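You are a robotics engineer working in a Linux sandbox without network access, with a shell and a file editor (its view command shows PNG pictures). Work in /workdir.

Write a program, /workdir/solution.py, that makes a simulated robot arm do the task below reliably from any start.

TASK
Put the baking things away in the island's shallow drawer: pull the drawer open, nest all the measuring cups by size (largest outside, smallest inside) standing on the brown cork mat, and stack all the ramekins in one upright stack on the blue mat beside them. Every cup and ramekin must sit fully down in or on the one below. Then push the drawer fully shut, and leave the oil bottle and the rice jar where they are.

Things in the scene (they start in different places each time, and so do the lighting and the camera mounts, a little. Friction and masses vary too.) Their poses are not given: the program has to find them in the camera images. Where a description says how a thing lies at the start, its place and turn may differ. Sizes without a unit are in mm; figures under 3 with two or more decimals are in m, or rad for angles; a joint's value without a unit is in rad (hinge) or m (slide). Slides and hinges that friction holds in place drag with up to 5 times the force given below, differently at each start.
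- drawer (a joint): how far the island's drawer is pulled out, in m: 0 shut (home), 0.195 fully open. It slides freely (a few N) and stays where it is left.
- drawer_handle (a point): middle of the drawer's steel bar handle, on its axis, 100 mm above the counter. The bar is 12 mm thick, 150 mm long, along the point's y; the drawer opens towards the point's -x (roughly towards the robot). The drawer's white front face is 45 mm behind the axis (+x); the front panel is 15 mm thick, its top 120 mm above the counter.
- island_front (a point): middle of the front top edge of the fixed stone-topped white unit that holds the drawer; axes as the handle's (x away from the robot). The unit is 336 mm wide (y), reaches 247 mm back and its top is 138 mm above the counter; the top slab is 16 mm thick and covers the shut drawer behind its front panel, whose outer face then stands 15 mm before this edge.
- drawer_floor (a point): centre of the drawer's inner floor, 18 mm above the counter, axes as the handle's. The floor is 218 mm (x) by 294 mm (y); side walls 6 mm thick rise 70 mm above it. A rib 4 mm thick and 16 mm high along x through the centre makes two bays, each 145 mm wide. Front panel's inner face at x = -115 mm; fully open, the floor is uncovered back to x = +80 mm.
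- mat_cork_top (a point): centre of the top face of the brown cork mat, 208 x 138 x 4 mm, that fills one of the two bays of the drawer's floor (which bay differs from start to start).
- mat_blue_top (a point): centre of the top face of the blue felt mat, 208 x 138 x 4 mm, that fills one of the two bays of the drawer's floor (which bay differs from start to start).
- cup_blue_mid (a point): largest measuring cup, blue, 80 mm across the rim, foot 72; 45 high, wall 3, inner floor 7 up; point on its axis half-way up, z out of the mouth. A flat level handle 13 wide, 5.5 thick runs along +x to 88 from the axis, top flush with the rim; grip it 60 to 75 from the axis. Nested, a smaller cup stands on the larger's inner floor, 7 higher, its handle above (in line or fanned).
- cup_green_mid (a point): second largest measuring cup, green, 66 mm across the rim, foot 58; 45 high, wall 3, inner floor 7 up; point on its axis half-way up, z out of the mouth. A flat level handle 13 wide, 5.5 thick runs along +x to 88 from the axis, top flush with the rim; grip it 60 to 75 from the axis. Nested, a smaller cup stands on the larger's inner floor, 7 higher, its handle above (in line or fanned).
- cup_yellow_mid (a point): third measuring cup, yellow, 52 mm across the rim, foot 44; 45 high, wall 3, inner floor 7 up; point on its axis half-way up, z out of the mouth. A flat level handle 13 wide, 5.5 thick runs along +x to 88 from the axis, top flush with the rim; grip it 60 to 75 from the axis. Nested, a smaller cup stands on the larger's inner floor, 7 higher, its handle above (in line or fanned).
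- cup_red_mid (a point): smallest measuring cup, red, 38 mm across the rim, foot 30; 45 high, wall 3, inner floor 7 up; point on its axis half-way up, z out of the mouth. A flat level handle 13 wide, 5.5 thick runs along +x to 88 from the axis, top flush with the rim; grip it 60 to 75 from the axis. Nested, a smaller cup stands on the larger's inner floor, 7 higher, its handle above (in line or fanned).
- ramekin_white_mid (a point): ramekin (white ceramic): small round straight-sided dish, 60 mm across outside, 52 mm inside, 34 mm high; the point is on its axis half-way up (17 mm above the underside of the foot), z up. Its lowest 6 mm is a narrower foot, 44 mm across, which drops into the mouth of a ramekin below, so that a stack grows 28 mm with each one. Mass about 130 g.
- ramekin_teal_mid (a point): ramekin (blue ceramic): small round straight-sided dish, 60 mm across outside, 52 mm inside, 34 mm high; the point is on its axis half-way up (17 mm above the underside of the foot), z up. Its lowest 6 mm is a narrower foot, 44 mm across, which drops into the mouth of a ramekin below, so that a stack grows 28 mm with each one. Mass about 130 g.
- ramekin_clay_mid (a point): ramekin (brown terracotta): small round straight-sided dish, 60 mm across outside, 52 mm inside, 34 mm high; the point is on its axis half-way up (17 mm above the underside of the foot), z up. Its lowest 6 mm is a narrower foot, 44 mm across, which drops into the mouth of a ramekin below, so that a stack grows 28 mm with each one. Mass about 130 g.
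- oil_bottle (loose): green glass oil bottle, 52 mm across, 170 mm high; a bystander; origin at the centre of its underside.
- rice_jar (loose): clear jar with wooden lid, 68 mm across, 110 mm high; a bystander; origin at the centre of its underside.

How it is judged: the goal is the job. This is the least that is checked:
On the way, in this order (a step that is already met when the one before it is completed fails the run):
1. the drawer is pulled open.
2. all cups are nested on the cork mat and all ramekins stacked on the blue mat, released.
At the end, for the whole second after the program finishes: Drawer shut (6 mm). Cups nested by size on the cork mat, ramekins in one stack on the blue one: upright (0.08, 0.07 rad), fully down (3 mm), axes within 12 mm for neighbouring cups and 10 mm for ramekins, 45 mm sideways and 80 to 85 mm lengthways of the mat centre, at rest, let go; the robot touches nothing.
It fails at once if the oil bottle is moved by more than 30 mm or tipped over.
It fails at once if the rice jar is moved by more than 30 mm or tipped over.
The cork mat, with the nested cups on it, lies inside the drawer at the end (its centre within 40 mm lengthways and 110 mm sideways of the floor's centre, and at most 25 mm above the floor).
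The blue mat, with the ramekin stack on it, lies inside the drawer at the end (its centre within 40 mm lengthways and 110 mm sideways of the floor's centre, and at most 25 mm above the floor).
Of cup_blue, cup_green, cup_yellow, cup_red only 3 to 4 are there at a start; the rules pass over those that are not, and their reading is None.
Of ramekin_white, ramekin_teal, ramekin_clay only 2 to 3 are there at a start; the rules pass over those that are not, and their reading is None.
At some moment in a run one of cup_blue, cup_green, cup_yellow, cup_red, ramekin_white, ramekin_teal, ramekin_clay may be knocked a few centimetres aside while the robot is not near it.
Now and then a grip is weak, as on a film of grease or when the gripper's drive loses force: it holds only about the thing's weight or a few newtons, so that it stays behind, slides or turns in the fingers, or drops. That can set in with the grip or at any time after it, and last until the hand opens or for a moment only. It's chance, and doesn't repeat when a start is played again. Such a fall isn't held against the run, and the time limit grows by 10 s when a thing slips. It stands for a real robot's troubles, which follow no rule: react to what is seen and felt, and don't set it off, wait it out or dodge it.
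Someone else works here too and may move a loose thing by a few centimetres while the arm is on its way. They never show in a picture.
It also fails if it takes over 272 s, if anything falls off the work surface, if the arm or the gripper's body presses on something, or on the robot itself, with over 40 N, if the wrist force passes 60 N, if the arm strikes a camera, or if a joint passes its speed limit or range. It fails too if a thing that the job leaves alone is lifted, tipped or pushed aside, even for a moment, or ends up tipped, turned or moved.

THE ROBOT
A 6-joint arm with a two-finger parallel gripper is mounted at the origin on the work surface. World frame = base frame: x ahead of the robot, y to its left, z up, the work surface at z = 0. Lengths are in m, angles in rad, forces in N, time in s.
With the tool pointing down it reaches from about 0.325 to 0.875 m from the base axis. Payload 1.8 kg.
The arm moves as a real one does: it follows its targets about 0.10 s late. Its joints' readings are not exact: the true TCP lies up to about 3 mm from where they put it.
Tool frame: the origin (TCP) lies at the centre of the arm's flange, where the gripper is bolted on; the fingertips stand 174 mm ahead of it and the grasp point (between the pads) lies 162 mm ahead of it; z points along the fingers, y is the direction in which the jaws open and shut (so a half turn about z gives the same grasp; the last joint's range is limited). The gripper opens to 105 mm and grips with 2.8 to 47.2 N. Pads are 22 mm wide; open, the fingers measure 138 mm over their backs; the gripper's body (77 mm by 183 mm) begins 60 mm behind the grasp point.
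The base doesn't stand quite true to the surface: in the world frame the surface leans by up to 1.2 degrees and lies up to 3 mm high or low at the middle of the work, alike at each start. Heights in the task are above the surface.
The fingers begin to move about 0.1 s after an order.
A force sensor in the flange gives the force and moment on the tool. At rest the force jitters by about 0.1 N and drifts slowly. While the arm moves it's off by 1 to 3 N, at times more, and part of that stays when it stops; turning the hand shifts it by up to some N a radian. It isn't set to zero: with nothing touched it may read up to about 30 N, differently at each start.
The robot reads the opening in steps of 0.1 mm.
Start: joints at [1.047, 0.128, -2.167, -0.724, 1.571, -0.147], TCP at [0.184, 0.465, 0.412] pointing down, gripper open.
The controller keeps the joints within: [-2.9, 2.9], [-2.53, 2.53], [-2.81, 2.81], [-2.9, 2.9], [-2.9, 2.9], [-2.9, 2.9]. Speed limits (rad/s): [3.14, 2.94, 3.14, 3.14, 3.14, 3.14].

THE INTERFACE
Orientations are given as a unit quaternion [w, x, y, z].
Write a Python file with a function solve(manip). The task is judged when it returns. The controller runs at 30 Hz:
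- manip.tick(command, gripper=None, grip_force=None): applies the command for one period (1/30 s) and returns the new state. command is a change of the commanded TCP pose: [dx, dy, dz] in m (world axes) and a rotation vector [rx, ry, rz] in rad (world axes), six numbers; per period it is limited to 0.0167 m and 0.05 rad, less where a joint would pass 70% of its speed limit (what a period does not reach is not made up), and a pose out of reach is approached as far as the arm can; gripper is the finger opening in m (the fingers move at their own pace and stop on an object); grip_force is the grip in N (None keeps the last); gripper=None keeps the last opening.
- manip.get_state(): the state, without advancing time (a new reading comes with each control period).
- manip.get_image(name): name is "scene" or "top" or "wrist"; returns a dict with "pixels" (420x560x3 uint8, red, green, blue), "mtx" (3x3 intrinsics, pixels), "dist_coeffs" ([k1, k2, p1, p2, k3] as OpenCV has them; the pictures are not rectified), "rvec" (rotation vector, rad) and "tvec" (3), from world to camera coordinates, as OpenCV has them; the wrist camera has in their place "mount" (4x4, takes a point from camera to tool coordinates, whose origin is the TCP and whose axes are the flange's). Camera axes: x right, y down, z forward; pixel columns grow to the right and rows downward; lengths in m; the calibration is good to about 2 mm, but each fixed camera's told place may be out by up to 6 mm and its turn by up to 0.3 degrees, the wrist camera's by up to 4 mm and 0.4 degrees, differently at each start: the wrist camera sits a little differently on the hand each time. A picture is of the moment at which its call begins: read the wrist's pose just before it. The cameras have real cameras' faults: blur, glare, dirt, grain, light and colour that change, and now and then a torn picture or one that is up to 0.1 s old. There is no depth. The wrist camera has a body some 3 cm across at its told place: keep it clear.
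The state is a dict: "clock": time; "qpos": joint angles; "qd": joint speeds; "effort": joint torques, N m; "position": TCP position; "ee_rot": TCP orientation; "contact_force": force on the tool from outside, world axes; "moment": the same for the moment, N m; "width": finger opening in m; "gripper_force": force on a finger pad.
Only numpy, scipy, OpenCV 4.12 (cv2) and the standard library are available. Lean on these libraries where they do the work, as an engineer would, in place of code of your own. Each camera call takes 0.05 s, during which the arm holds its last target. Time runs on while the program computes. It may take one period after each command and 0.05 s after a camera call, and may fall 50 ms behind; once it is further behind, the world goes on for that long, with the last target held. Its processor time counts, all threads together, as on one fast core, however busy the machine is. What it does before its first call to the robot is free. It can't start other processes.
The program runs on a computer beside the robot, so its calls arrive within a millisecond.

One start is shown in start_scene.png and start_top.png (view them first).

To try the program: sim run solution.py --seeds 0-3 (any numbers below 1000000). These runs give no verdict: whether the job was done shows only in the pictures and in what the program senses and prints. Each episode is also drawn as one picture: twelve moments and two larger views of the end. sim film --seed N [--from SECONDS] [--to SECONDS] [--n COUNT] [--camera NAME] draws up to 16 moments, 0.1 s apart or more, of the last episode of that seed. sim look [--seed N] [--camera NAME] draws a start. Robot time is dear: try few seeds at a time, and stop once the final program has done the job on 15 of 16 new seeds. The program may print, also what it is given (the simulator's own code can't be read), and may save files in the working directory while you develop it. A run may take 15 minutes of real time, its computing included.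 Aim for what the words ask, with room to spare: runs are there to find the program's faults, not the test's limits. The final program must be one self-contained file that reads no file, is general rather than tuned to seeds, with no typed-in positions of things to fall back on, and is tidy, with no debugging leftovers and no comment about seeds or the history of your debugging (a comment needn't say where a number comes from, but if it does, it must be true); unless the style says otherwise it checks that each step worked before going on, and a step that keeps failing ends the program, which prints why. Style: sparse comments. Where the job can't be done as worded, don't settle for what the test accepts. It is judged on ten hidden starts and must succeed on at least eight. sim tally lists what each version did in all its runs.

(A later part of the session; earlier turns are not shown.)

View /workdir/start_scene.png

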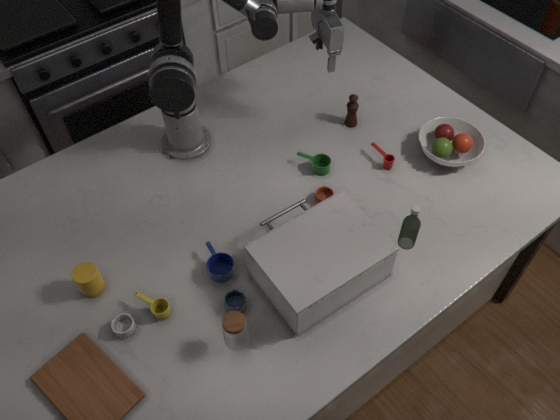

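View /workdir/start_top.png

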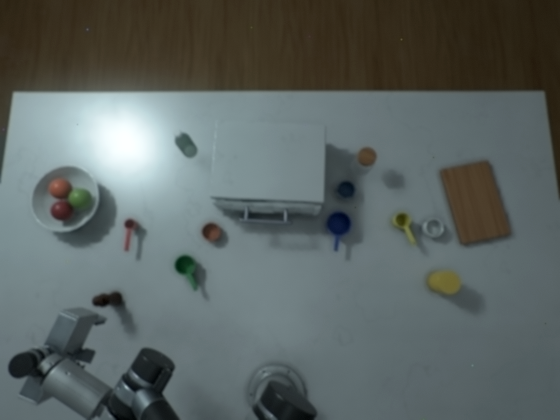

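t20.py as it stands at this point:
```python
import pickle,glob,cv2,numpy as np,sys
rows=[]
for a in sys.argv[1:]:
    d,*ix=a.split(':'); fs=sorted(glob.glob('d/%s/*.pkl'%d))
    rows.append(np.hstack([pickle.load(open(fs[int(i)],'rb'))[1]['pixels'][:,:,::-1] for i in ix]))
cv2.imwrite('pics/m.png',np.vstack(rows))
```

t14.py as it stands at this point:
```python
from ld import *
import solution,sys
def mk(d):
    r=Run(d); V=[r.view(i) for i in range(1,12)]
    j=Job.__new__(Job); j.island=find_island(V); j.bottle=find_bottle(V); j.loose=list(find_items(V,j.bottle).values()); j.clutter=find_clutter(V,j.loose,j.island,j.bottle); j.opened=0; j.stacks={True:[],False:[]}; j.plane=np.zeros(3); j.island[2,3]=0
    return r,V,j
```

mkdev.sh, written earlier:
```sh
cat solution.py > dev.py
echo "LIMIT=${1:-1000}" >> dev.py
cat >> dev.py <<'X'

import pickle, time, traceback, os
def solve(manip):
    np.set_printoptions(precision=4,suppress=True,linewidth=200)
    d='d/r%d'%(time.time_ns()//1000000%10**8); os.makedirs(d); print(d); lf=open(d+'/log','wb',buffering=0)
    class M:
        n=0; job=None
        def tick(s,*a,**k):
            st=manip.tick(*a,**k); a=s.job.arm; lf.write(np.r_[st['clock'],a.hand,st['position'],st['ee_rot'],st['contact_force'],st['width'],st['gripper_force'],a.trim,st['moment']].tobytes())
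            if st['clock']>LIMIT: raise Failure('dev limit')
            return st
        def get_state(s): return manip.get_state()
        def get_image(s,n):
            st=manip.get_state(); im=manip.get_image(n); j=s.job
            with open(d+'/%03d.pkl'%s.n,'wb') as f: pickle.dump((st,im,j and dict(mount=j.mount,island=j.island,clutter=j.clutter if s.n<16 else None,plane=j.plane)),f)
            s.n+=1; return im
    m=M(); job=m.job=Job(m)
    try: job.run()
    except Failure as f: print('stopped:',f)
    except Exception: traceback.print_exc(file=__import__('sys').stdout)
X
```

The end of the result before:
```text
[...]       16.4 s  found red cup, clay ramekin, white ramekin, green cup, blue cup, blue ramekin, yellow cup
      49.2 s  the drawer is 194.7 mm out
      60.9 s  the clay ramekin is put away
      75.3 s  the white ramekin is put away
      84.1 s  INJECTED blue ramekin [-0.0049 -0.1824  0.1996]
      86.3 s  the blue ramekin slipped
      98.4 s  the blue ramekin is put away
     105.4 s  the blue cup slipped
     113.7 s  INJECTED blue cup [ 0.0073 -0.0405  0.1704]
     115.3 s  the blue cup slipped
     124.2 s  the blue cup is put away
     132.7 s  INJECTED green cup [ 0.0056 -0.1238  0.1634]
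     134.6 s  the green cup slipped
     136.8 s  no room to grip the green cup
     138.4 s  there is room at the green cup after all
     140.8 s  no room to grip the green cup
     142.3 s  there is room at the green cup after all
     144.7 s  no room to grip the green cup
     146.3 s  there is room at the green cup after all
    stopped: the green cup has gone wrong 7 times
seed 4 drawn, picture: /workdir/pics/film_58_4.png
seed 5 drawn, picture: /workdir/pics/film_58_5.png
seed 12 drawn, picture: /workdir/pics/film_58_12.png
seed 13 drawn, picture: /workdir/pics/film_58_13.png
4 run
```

```bash
cd /workdir && python3 t20.py r23043726:-3:-2:-1 r23043686:-3:-2:-1 r23043893:-4:-2:-1
```

View /workdir/pics/m.png

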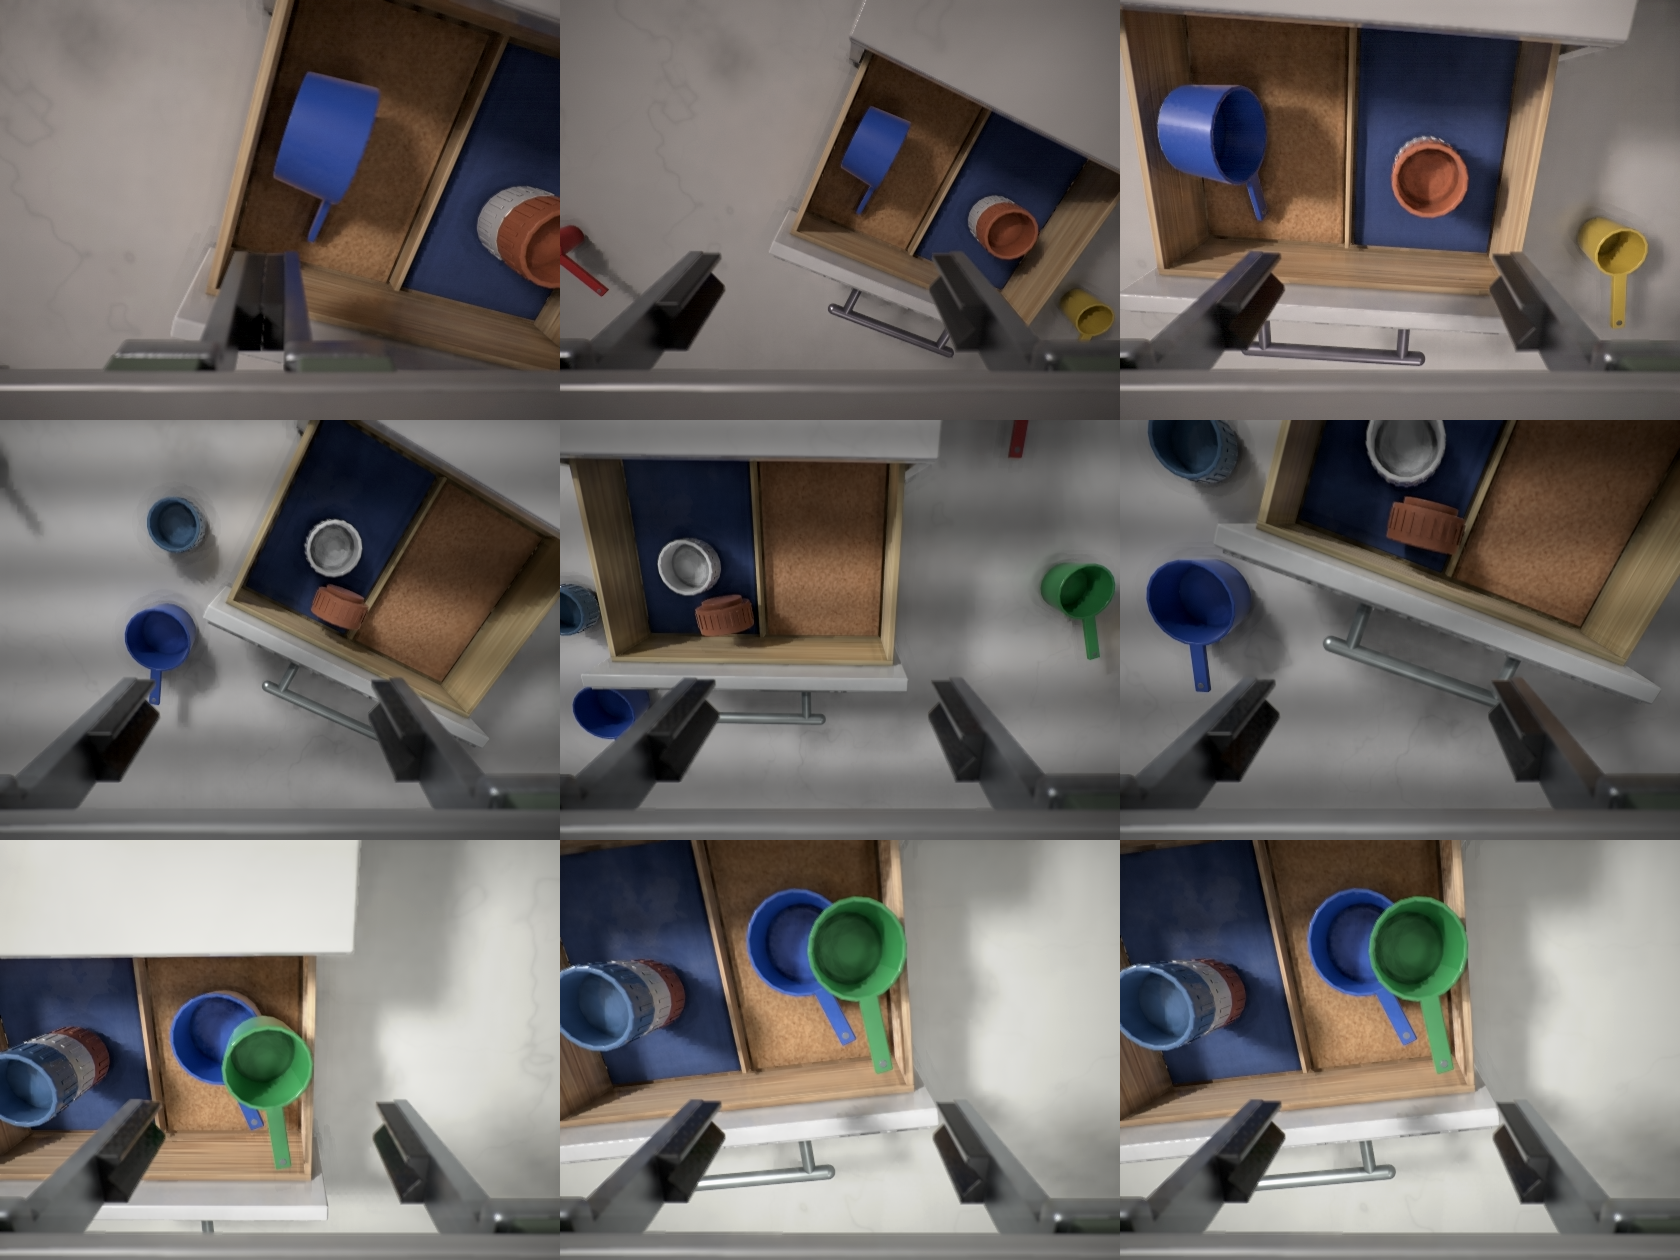

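```bash
cd /workdir && sim run solution.py --seeds 100-107 2>&1 | cut -c1-220
```

```text
seed 100: ran (110.59 s, 5.69 s of it while the program computed)
  peaks (forces smoothed over 0.04 s; joint_speed as a share of its limit): {'wrist_N': 33.64, 'joint_speed': 0.43}; upsets: ['ramekin_clay knocked at 7.9 s']
  printed:
      16.4 s  found red cup, white ramekin, blue cup, clay ramekin, green cup, yellow cup
      41.8 s  moved the red cup out of the way
      50.2 s  the fingers met something beside the clay ramekin
      59.8 s  the fingers met something beside the clay ramekin
      69.9 s  the fingers met something beside the clay ramekin
      79.8 s  the fingers met something beside the clay ramekin
      89.5 s  the fingers met something beside the clay ramekin
      99.3 s  the fingers met something beside the clay ramekin
     109.1 s  the fingers met something beside the clay ramekin
    stopped: the clay ramekin has gone wrong 7 times
seed 101: ran (129.68 s, 2.92 s of it while the program computed)
  peaks (forces smoothed over 0.04 s; joint_speed as a share of its limit): {'wrist_N': 31.19, 'joint_speed': 0.52}; upsets: ['cup_yellow knocked at 29.5 s']
  printed:
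      16.4 s  found blue cup, red cup, yellow cup, blue ramekin, clay ramekin
      48.1 s  the drawer is 194.5 mm out
      61.5 s  the blue ramekin is put away
      74.8 s  the clay ramekin is put away
      86.3 s  the blue cup is put away
      99.3 s  the yellow cup is put away
     113.0 s  the red cup is put away
     128.3 s  the drawer is -0.3 mm out
     128.3 s  done
seed 102: ran (165.33 s, 2.8 s of it while the program computed)
  peaks (forces smoothed over 0.04 s; joint_speed as a share of its limit): {'wrist_N': 28.27, 'joint_speed': 0.53}; upsets: ['cup_red knocked at 10.5 s', 'cup_blue was moved 26 mm at 29.9 s']
  printed:
      16.4 s  found clay ramekin, red cup, blue cup, white ramekin, green cup, yellow cup, blue ramekin
      43.7 s  moved the red cup out of the way
      57.9 s  the drawer is 193.4 mm out
      70.1 s  the clay ramekin is put away
      84.0 s  the white ramekin is put away
      96.5 s  the blue ramekin is put away
     109.0 s  the blue cup is put away
     124.1 s  the green cup is put away
     136.9 s  the yellow cup is put away
     148.5 s  the red cup is put away
     164.0 s  the drawer is -1.5 mm out
     164.0 s  done
seed 103: ran (198.99 s, 4.41 s of it while the program computed)
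  peaks (forces smoothed over 0.04 s; joint_speed as a share of its limit): {'wrist_N': 29.85, 'joint_speed': 0.55}; upsets: ['cup_blue was moved 18 mm at 20.2 s', 'ramekin_white knocked at 22.6 s']
  printed:
      16.4 s  found blue cup, red cup, clay ramekin, green cup, yellow cup, white ramekin, blue ramekin
      46.7 s  took the white ramekin clear
      63.1 s  the drawer is 194.0 mm out
      74.4 s  the clay ramekin is put away
      89.0 s  the blue ramekin is put away
      95.9 s  the blue cup slipped
     113.1 s  the blue cup slipped
     125.2 s  the blue cup is put away
     139.4 s  the green cup is put away
     152.6 s  the yellow cup is put away
     165.9 s  the red cup is put away
     182.5 s  the white ramekin is put away
     197.6 s  the drawer is -1.1 mm out
     197.6 s  done
seed 104: ran (151.96 s, 2.74 s of it while the program computed)
  peaks (forces smoothed over 0.04 s; joint_speed as a share of its limit): {'wrist_N': 38.85, 'joint_speed': 0.53}; upsets: ['cup_green knocked at 28.1 s']
  printed:
      16.4 s  found white ramekin, clay ramekin, red cup, green cup, blue ramekin, yellow cup
      42.0 s  moved the yellow cup out of the way
      56.9 s  the drawer is 194.8 mm out
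      70.3 s  the white ramekin is put away
      84.4 s  the clay ramekin is put away
      96.8 s  the blue ramekin is put away
     109.8 s  the green cup is put away
     122.3 s  the yellow cup is put away
     135.6 s  the red cup is put away
     150.6 s  the drawer is -0.2 mm out
     150.6 s  done
seed 105: ran (204.18 s, 3.32 s of it while the program computed)
  peaks (forces smoothed over 0.04 s; joint_speed as a share of its limit): {'wrist_N': 32.29, 'joint_speed': 0.55}; upsets: ['cup_yellow knocked at 28.2 s', 'cup_blue was moved 29 mm at 31.3 s']
  printed:
      16.4 s  found red cup, clay ramekin, green cup, yellow cup, blue cup, white ramekin
      47.1 s  moved the yellow cup out of the way
      65.2 s  moved the clay ramekin out of the way
      82.0 s  the drawer is 195.0 mm out
      94.6 s  the clay ramekin is put away
     109.4 s  the white ramekin is put away
     111.5 s  no room to grip the blue cup
     120.8 s  moved the blue cup out of the way
     136.6 s  the blue cup slipped
     146.9 s  the blue cup is put away
     159.9 s  the green cup is put away
     175.1 s  the yellow cup is put away
     187.5 s  the red cup is put away
     202.8 s  the drawer is -0.6 mm out
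     202.8 s  done
seed 106: ran (162.02 s, 3.58 s of it while the program computed)
  peaks (forces smoothed over 0.04 s; joint_speed as a share of its limit): {'wrist_N': 32.36, 'joint_speed': 0.47}; upsets: ['cup_green knocked at 44.8 s']
  printed:
      16.4 s  found white ramekin, blue cup, clay ramekin, green cup, yellow cup, blue ramekin
      44.1 s  moved the green cup out of the way
      55.9 s  took the green cup clear
      72.4 s  the drawer is 194.2 mm out
      84.6 s  the white ramekin is put away
      97.4 s  the clay ramekin is put away
     109.5 s  the blue ramekin is put away
     121.1 s  the blue cup is put away
     133.2 s  the green cup is put away
     145.3 s  the yellow cup is put away
     160.7 s  the drawer is -1.0 mm out
     160.7 s  done
seed 107: ran (149.1 s, 2.93 s of it while the program computed)
  peaks (forces smoothed over 0.04 s; joint_speed as a share of its limit): {'wrist_N': 32.28, 'joint_speed': 0.51}; upsets: ['cup_yellow knocked at 53.6 s']
  printed:
      16.4 s  found blue cup, red cup, yellow cup, clay ramekin, white ramekin
      43.5 s  moved the blue cup out of the way
      52.9 s  moved the yellow cup out of the way
      67.8 s  the drawer is 195.6 mm out
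      80.1 s  the white ramekin is put away
      91.3 s  the blue cup is put away
     104.9 s  the yellow cup is put away
     118.1 s  the red cup is put away
     132.9 s  the clay ramekin is put away
     147.8 s  the drawer is 0.2 mm out
     147.8 s  done
seed 100 drawn, picture: /workdir/pics/film_66_100.png
seed 101 drawn, picture: /workdir/pics/film_66_101.png
seed 102 drawn, picture: /workdir/pics/film_66_102.png
seed 103 drawn, picture: /workdir/pics/film_66_103.png
seed 104 drawn, picture: /workdir/pics/film_66_104.png
seed 105 drawn, picture: /workdir/pics/film_66_105.png
seed 106 drawn, picture: /workdir/pics/film_66_106.png
seed 107 drawn, picture: /workdir/pics/film_66_107.png
8 run
```

View /workdir/pics/film_66_100.png

```bash
cd /workdir && sh mkdev.sh 62; sim run dev.py --seeds 100 | cut -c1-200
```

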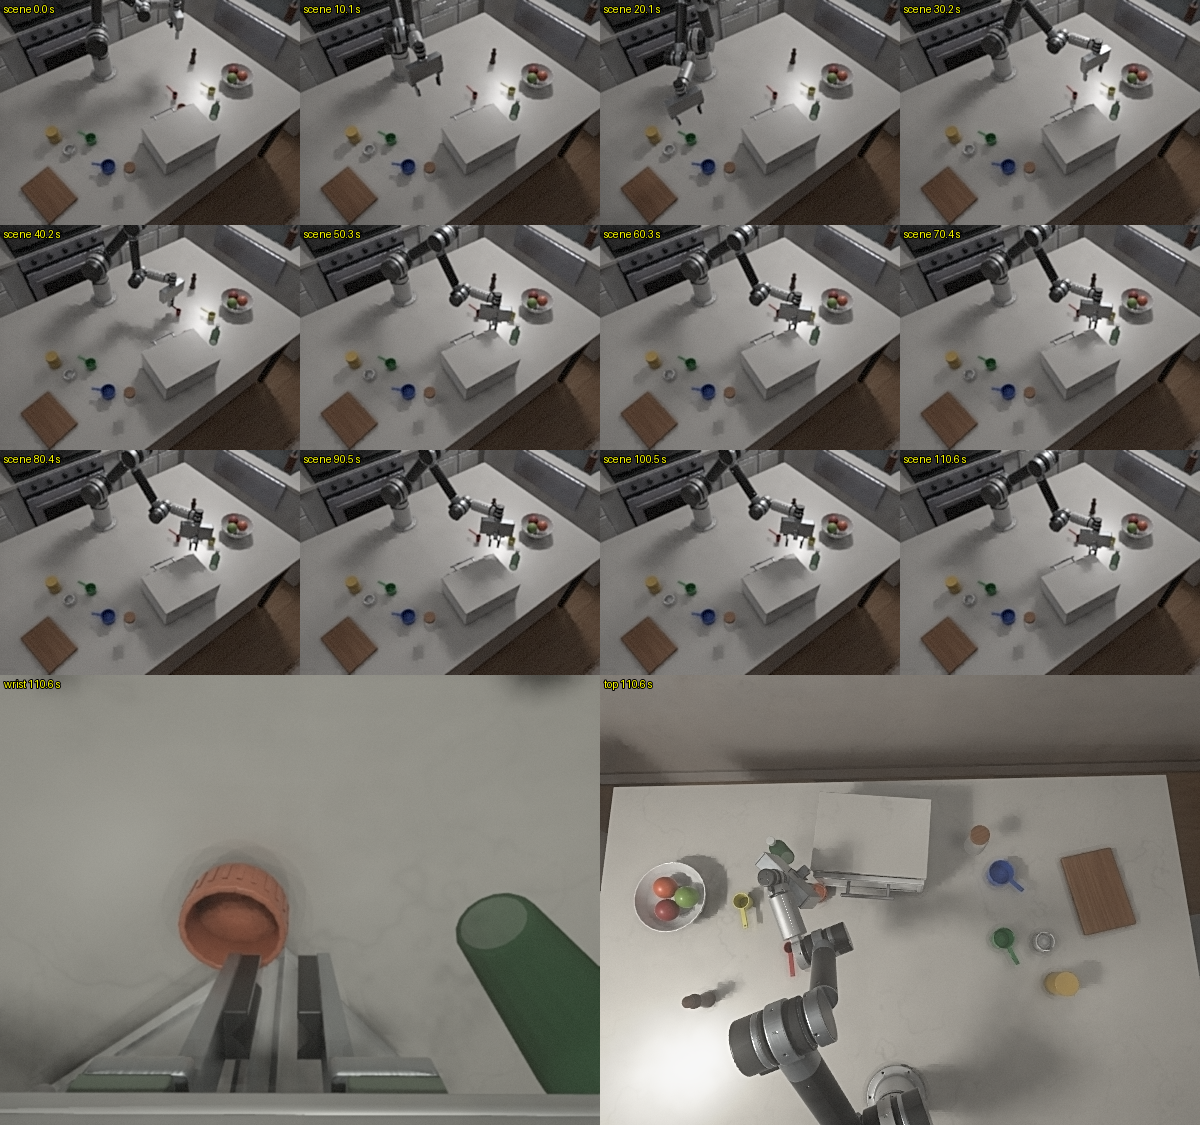

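```text
seed 100: ran (63.31 s, 2.54 s of it while the program computed)
  peaks (forces smoothed over 0.04 s; joint_speed as a share of its limit): {'wrist_N': 33.47, 'joint_speed': 0.43}; upsets: ['ramekin_clay knocked at 7.9 s']
  printed:
    d/r24168605
      16.4 s  found red cup, white ramekin, blue cup, clay ramekin, green cup, yellow cup
      41.1 s  moved the red cup out of the way
      49.3 s  the fingers met something beside the clay ramekin
      58.9 s  the fingers met something beside the clay ramekin
    stopped: dev limit
seed 100 drawn, picture: /workdir/pics/film_67_100.png
1 run
```

```bash
cd /workdir && python3 - <<'X'
from t14 import *
r,V,j=mk('d/r24168605'); trace(r,45.5,49,4)
np.set_printoptions(precision=4)
j.island=r.o['island']; j.plane=r.o['plane']
L=r.L[np.searchsorted(r.L[:,0],48.0)]; hand=L[1:7]; print(hand, 'island',j.island[:3,3],heading(j.island))
it=[i for i in j.loose if i.kind.name.startswith('clay')][0]
print(apply(np.linalg.inv(j.island),it.at[:3]), apply(np.linalg.inv(j.island),hand[:3]), hand[3]-heading(j.island))
ob=j.obstacles(it); b,a=gaps(hand,hand_boxes(PINCH),ob); d=np.where(b>0,np.hypot(b,np.maximum(a,0)),a); print(d.min(1), apply(np.linalg.inv(j.island),ob[d.argmin(1)]))
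i0=np.searchsorted(r.L[:,0],46.5)
for l in r.L[i0:i0+70:3]: print(round(l[0],2), l[14:17]-r.L[i0,14:17], l[25:28]-r.L[i0,25:28])
X
sim film --seed 100 --from 46 --to 49.3 --n 4 --camera top; sim film --seed 100 --from 46 --to 49.3 --n 4 --camera wrist
```

```text
45.50 [620.1 255.6 156.4] err [-3.4 -7.6  1.6] F [0. 0. 0.] w 18.1 0.0 trim [0. 0. 0.]
45.63 [624.6 257.4 154.8] err [-1.6 -7.   1.7] F [ 0.2  1.  -0.2] w 18.1 0.0 trim [0. 0. 0.]
45.77 [627.4 258.5 153.8] err [ 0.3 -6.4  2. ] F [-0.1  1.2  0.2] w 18.1 0.0 trim [0. 0. 0.]
45.90 [628.9 259.  153.3] err [ 1.8 -5.9  2.2] F [ 0.4  1.3 -0.2] w 18.1 0.0 trim [0. 0. 0.]
46.03 [629.3 259.2 153.2] err [ 2.9 -3.4  3. ] F [-0.4  1.1  0.1] w 18.1 0.0 trim [0. 0. 0.]
46.17 [629.3 259.2 152.4] err [ 2.6 -0.7  4.1] F [0.2 1.5 0.5] w 18.1 0.0 trim [0. 0. 0.]
46.30 [629.3 259.2 137.6] err [ 1.8  0.5 15.8] F [0.3 1.5 1.8] w 18.1 0.0 trim [0. 0. 0.]
46.43 [629.3 259.2 104. ] err [ 2.2  1.2 30.4] F [0.4 1.3 1.8] w 18.1 0.0 trim [0. 0. 0.]
46.57 [629.3 259.2  67.9] err [ 1.6  1.1 29.3] F [1.  1.7 0.6] w 18.1 0.0 trim [0. 0. 0.]
46.70 [629.3 259.2  47.8] err [-1.4 -0.  11.3] F [-0.1  1.  -1.2] w 18.1 0.0 trim [0. 0. 0.]
46.83 [629.3 259.2  45.2] err [-4.1 -1.  -4.5] F [ 0.5  1.3 -0.5] w 18.1 0.0 trim [0. 0. 0.]
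46.97 [629.3 259.2  45.2] err [-3.2 -0.7 -3.9] F [0.3 1.6 0.9] w 18.1 0.0 trim [0. 0. 0.]
47.10 [629.3 259.2  45.2] err [-3.1 -0.8 -3.9] F [0.6 1.8 0.9] w 18.1 0.0 trim [0. 0. 0.]
47.23 [629.3 259.2  45.2] err [-1.5 -0.3 -1.7] F [0.3 1.6 0.1] w 18.1 0.0 trim [0. 0. 0.]
47.37 [629.3 259.2  44.3] err [-0.6  0.1  1. ] F [-0.1  1.3  0.4] w 18.1 0.0 trim [0. 0. 0.]
47.50 [629.3 259.2  42.4] err [0.4 0.5 3.9] F [ 0.2  2.  -0.1] w 18.1 0.0 trim [0. 0. 0.]
47.63 [629.3 259.2  40.6] err [1.4 0.8 6.9] F [-0.2  1.7  0.7] w 18.1 0.0 trim [0. 0. 0.]
47.77 [629.3 259.2  38.7] err [1.4 0.8 6.4] F [0.3 1.2 0.1] w 18.1 0.0 trim [0. 0. 0.]
47.90 [629.3 259.2  36.8] err [0.3 0.4 3.5] F [-0.1  1.4  0.7] w 18.1 0.0 trim [0. 0. 0.]
48.03 [629.3 259.2  35. ] err [0.  0.3 2.4] F [-0.   2.   0.7] w 18.1 0.0 trim [0. 0. 0.]
48.17 [629.3 259.2  33.1] err [0.  0.3 2.3] F [-0.1  1.8  0.5] w 18.1 0.0 trim [0. 0. 0.]
48.30 [629.3 259.2  31.2] err [0.2 0.8 2.7] F [0.5 3.1 1.1] w 18.1 0.0 trim [0. 0. 0.]
48.43 [629.3 259.2  29.4] err [-0.1  1.4  2.6] F [0.6 4.2 2.9] w 18.1 0.0 trim [0. 0. 0.]
48.57 [629.3 259.2  27.5] err [0.3 1.7 3.1] F [0.1 7.  5.1] w 18.1 0.0 trim [0. 0. 0.]
48.70 [629.3 259.2  31.7] err [ 0.3  1.8 -1.6] F [2.4 8.2 1.8] w 18.1 0.0 trim [0. 0. 0.]
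48.83 [629.3 259.2  35.9] err [ 0.3  1.8 -5.8] F [2.7 8.2 1. ] w 18.1 0.0 trim [0. 0. 0.]
48.97 [629.3 259.2  47.4] err [  0.2   1.6 -13.1] F [ 0.9  1.3 -1. ] w 18.1 0.0 trim [0. 0. 0.]
[0.6293 0.2592 0.0354 2.3562 0.25   0.    ] island [0.5748 0.076  0.0005] -0.1181756195540745
[-0.0178  0.1501  0.0339] [0.0327 0.1883 0.0351] 2.4743701097464195
[0.0365 0.0427 0.009  0.0959] [[0.045  0.159  0.12  ]
 [0.0469 0.161  0.12  ]
 [0.045  0.159  0.12  ]
 [0.045  0.159  0.12  ]]
46.5 [0. 0. 0.] [0. 0. 0.]
46.6 [ 0.0065 -0.9032 -0.9004] [0.008  0.0068 0.0021]
46.7 [-0.6479 -1.6766 -3.1213] [ 0.0237  0.0122 -0.0006]
46.8 [-0.485  -0.986  -2.2964] [ 0.0255  0.0217 -0.0035]
46.9 [-0.1256 -0.9826 -0.7276] [ 0.0124 -0.0457  0.007 ]
47.0 [-0.3974 -0.8191 -1.0757] [0.0132 0.0052 0.0046]
47.1 [ 0.1045 -0.8835 -1.0632] [ 0.0016 -0.0045  0.0076]
47.2 [-0.1951 -0.9372 -1.8671] [ 0.0096  0.0047 -0.0012]
47.3 [-0.6002 -1.1003 -1.3451] [ 0.0007  0.0059 -0.0014]
47.4 [-0.8529 -1.4227 -2.0361] [ 0.0052  0.0325 -0.0045]
47.5 [-0.3073 -0.6583 -2.0819] [0.0058 0.0162 0.0023]
47.6 [-0.2055 -0.8538 -1.9555] [ 0.0055  0.0252 -0.0017]
47.7 [-0.3668 -1.299  -0.8623] [ 0.0048  0.0085 -0.0027]
47.8 [-0.2256 -0.9443 -1.7771] [0.0051 0.02   0.0047]
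47.9 [-0.6012 -1.2769 -1.2761] [ 0.0076  0.0127 -0.0036]
48.0 [-0.4176 -1.1059 -1.5826] [ 0.0128  0.0124 -0.0011]
48.1 [-0.357  -0.818  -1.1775] [0.0077 0.013  0.0013]
48.2 [-0.6608 -0.1576  0.358 ] [-0.0371 -0.0287  0.0089]
48.3 [ 0.0203  0.4737 -0.8842] [ 0.0602 -0.0461  0.0606]
48.4 [0.3768 1.2845 0.5731] [ 0.1212 -0.0835  0.1045]
48.5 [0.129  2.9605 1.9729] [ 0.2173 -0.1408  0.18  ]
48.6 [0.3115 4.6755 3.9827] [ 0.3118 -0.2515  0.2968]
48.7 [ 1.9088  5.5208 -0.1707] [ 0.6276 -0.2187  0.4143]
48.8 [ 2.0346  5.5086 -0.6862] [ 0.6292 -0.2102  0.4199]
picture: /workdir/pics/part_2_100.png
picture: /workdir/pics/part_3_100.png
```

View /workdir/pics/part_3_100.png

```bash
cd /workdir && python3 - <<'X'
from t14 import *
r=Run('d/r24168605'); np.set_printoptions(precision=4); isl=r.o['island']; k=RAMEKINS[2]; ims=[]
for i,(s,sh) in enumerate(r.o['shots']):
    if 41<s['clock']<56:
        v=r.view(i); at=find_item(v,k,[.61,.24],.06,[.034+r.o['plane']@[.61,.24,1]])
        print(i,s['clock'],r.tip(i),at,None if at is None else apply(np.linalg.inv(isl),at[:3]))
        im=np.uint8(np.clip(v.rgb**.7*230,0,255))[...,::-1].copy(); im=cv2.resize(im,None,fx=1.5,fy=1.5)
        for u in v.project(np.vstack([apply(isl,join(FRONT,SLAB)[0])]+([] if at is None else [apply(level(*at),rim(k)[0])]))): cv2.circle(im,tuple(np.int32(u*1.5+.75)),1,(0,255,0),-1)
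        ims.append(im)
sheet(ims[:4],2)
X
```

View /workdir/pics/m.png

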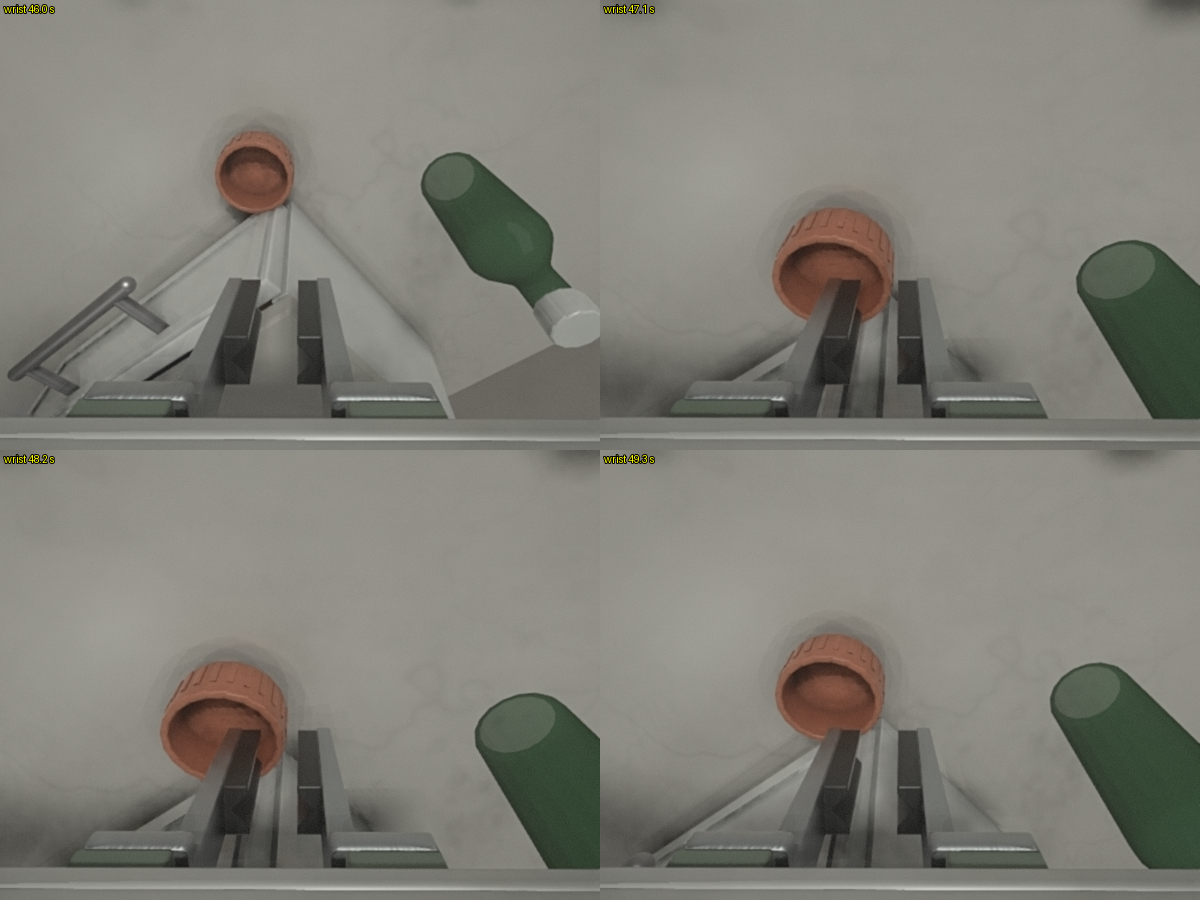

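```text
20 43.0833 [0.5222 0.2213 0.19  ] [0.6084 0.2404 0.0343 0.    ] [0.0142 0.1672 0.034 ]
21 43.2667 [0.5233 0.2198 0.1904] [0.6085 0.2405 0.0343 0.    ] [0.0142 0.1673 0.034 ]
22 52.7333 [0.5262 0.219  0.1906] [0.6084 0.2406 0.0343 0.    ] [0.0142 0.1674 0.034 ]
23 52.9167 [0.526  0.2187 0.1907] [0.6084 0.2406 0.0343 0.    ] [0.0141 0.1674 0.034 ]
```

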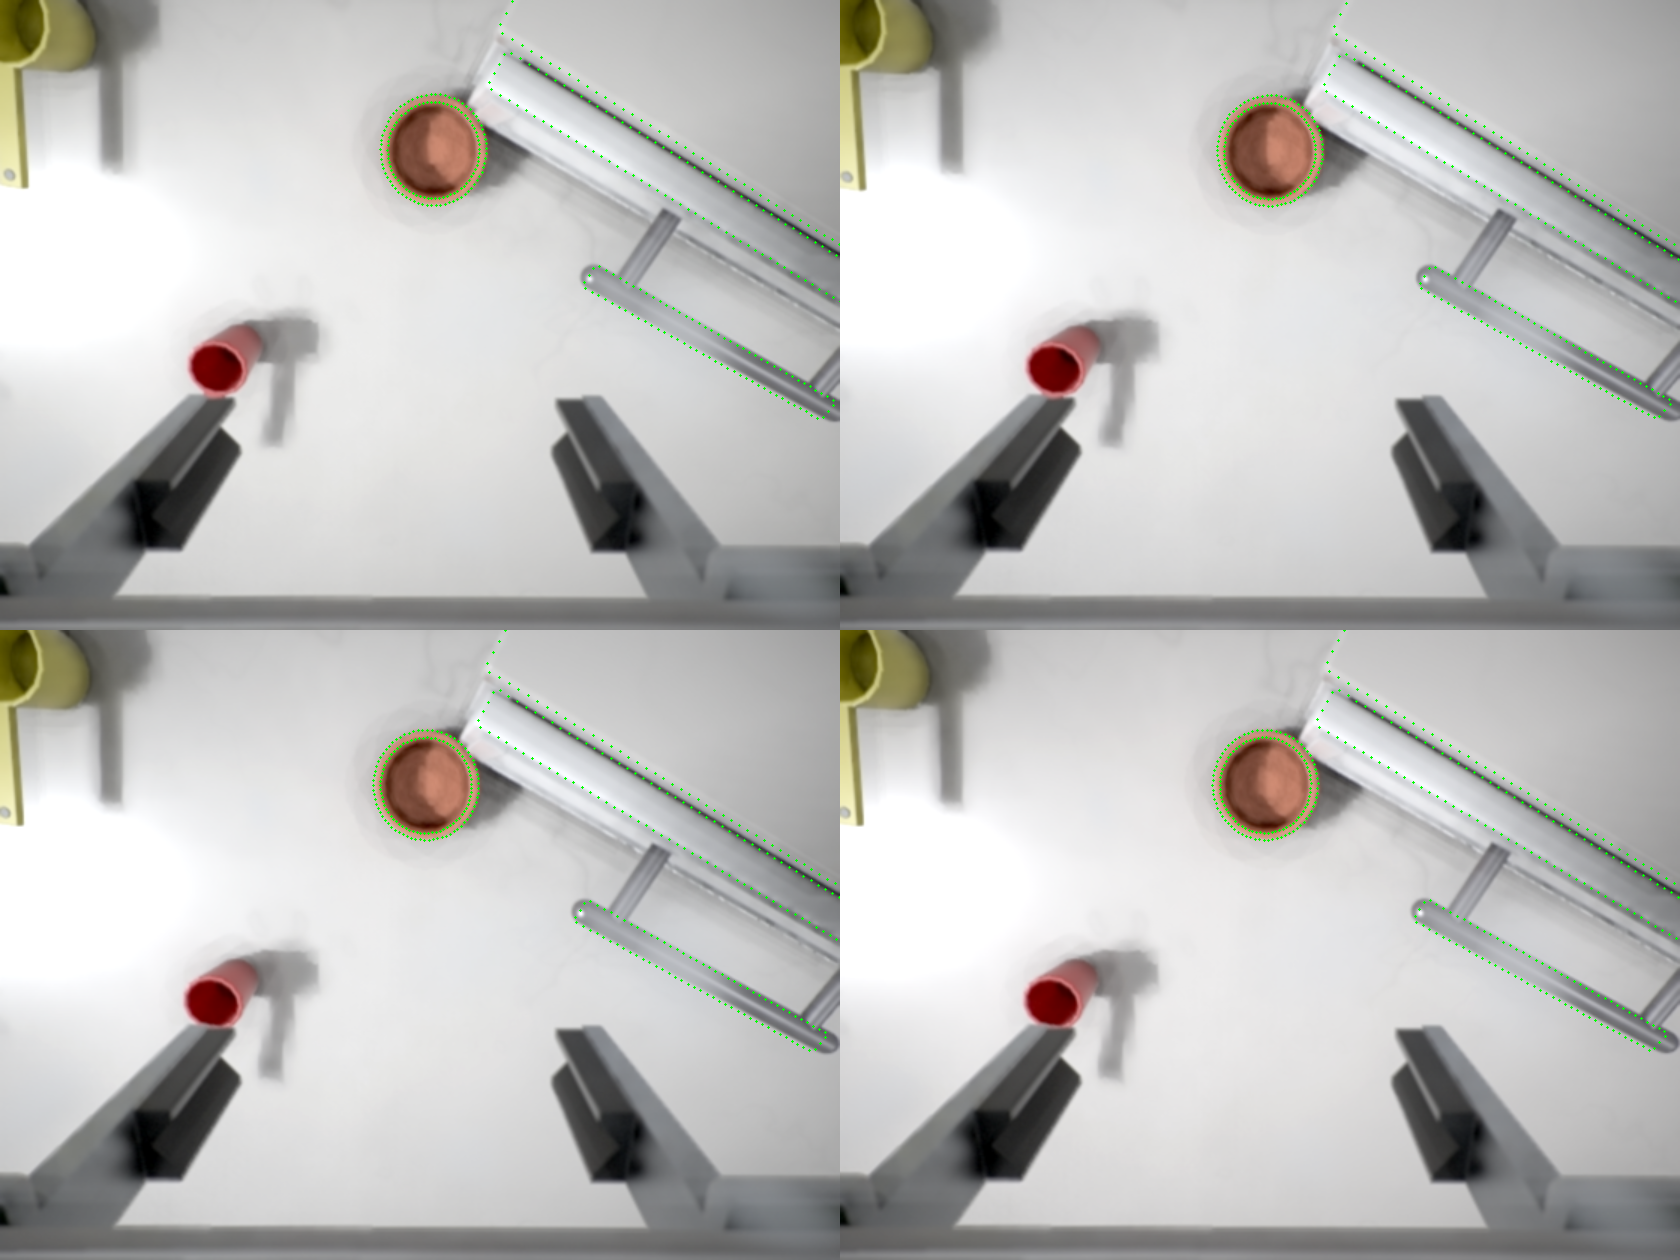

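```bash
cd /workdir && python3 - <<'X'
from t14 import *
np.set_printoptions(precision=4)
def locate(r,t0,ta,tb):
    L=r.L; b=L[(L[:,0]>t0-.4)&(L[:,0]<t0)]; c=L[(L[:,0]>ta)&(L[:,0]<tb)]
    F=c[:,14:17]-b[:,14:17].mean(0); M=c[:,25:28]-b[:,25:28].mean(0)
    A=np.vstack([-np.cross(np.eye(3),f).T*-1 for f in F])
    A=np.vstack([np.array([[0,f[2],-f[1]],[-f[2],0,f[0]],[f[1],-f[0],0]]) for f in F])
    x=np.linalg.lstsq(A,M.ravel(),rcond=None)[0]; l=c[len(c)//2]; T=pose(Rot.from_quat(l[10:14],scalar_first=True),l[7:10])
    print('tool',T[:3,:3].T@x,'island',apply(np.linalg.inv(r.o['island']),l[7:10]+x),'F tool',T[:3,:3].T@F[len(F)//2],np.linalg.svd(A)[1])
r=Run('d/r24168605'); print(r.o['mount'])
locate(r,48.1,48.4,48.9); trace(r,57.2,58.7,3); locate(r,57.7,58.0,58.5)
F=np.linalg.norm(r.L[:,14:17]-r.L[0,14:17],axis=1)
r=Run('d/r23043589'); L=r.L; m=(L[:,0]>42)&(L[:,0]<49); d=np.linalg.norm(L[m,14:17]-L[m][0,14:17],axis=1); t=L[m][d.argmax(),0]; print(t,d.max()); locate(r,42.5,t-.3,t+.1)
X
```

```bash
cd /workdir && sim film --seed 100 --from 48.4 --to 48.6 --n 1 --camera top; sim film --seed 100 --from 48.4 --to 48.6 --n 1 --camera scene; python3 - <<'X'
import cv2,glob,os,numpy as np
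fs=sorted(glob.glob('pics/part_*_100.png'),key=os.path.getmtime)[-2:]
a,b=[cv2.imread(f) for f in fs]; print(a.shape)
h,w=a.shape[:2]
cv2.imwrite('pics/m.png',np.hstack([cv2.resize(a[int(.3*h):int(.65*h),int(.2*w):int(.46*w)],(800,800),interpolation=cv2.INTER_CUBIC),cv2.resize(b[int(.22*h):int(.57*h),int(.5*w):int(.76*w)],(800,800),interpolation=cv2.INTER_CUBIC)]))
X
```

View /workdir/pics/m.png

```text
[[ 0.0002 -0.9531 -0.3026  0.0852]
 [ 1.      0.0005 -0.0009  0.01  ]
 [ 0.001  -0.3026  0.9531  0.0211]
 [ 0.      0.      0.      1.    ]]
tool [-0.0423 -0.0106  0.1154] island [0.0474 0.1651 0.0969] F tool [ 2.7471  6.4318 -1.8784] [23.9788 22.9716  7.1424]
57.23 [629.1698 259.4017  41.506 ] err [0.1384 0.3558 4.8392] F [0. 0. 0.] w 18.1 0.0 trim [0. 0. 0.]
57.33 [629.1698 259.4017  40.106 ] err [1.49   0.8554 7.2862] F [ 0.8552  0.5797 -0.1072] w 18.1 0.0 trim [0. 0. 0.]
57.42 [629.1698 259.4017  38.706 ] err [1.2607 0.7719 6.2816] F [ 1.284   0.2343 -0.2731] w 18.1 0.0 trim [0. 0. 0.]
57.52 [629.1698 259.4017  37.306 ] err [0.4464 0.4704 3.988 ] F [0.8959 0.8132 0.6266] w 18.1 0.0 trim [0. 0. 0.]
57.62 [629.1698 259.4017  35.906 ] err [0.0365 0.3185 2.6663] F [1.296  0.4651 0.3323] w 18.1 0.0 trim [0. 0. 0.]
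57.73 [629.1698 259.4017  34.506 ] err [-0.0173  0.298   2.3226] F [1.1026 0.3768 0.4788] w 18.1 0.0 trim [0. 0. 0.]
57.83 [629.1698 259.4017  33.106 ] err [0.0092 0.3075 2.3002] F [1.0964 0.3263 0.1913] w 18.1 0.0 trim [0. 0. 0.]
57.92 [629.1698 259.4017  31.706 ] err [0.1047 0.5992 2.4917] F [1.0639 0.6516 1.0724] w 18.1 0.0 trim [0. 0. 0.]
58.02 [629.1698 259.4017  30.306 ] err [-0.2032  1.0928  2.3642] F [1.1585 1.2518 1.1333] w 18.1 0.0 trim [0. 0. 0.]
58.12 [629.1698 259.4017  28.906 ] err [-0.0181  1.3393  2.6227] F [1.2273 3.2273 2.3483] w 18.1 0.0 trim [0. 0. 0.]
58.23 [629.1698 259.4017  27.506 ] err [0.2759 1.5408 3.0306] F [1.2037 4.437  4.4623] w 18.1 0.0 trim [0. 0. 0.]
58.33 [629.1698 259.4017  31.5366] err [ 0.2744  1.6361 -1.5322] F [2.7373 6.9514 1.5066] w 18.1 0.0 trim [0. 0. 0.]
58.42 [629.1698 259.4017  32.6619] err [ 0.267   1.6308 -2.6678] F [2.6585 6.2134 0.9662] w 18.1 0.0 trim [0. 0. 0.]
58.52 [629.1698 259.4017  38.1903] err [ 0.244   1.5807 -7.9375] F [1.202  4.2504 0.6085] w 18.1 0.0 trim [0. 0. 0.]
58.62 [629.1698 259.4017  47.388 ] err [  0.1746   1.4129 -13.0775] F [ 0.8761  0.2051 -0.6827] w 18.1 0.0 trim [0. 0. 0.]
tool [-0.0449 -0.0047  0.1223] island [0.0542 0.1672 0.091 ] F tool [ 2.11    3.5669 -5.924 ] [21.2064 20.245   6.3929]
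46.4583 23.46804042487038
tool [0.0004 0.0089 0.1923] island [-0.194   0.0012  0.0686] F tool [4.4236 2.9286 3.0248] [47.6608 46.588  10.117 ]
```

```text
picture: /workdir/pics/part_4_100.png
picture: /workdir/pics/part_5_100.png
(450, 1200, 3)
```

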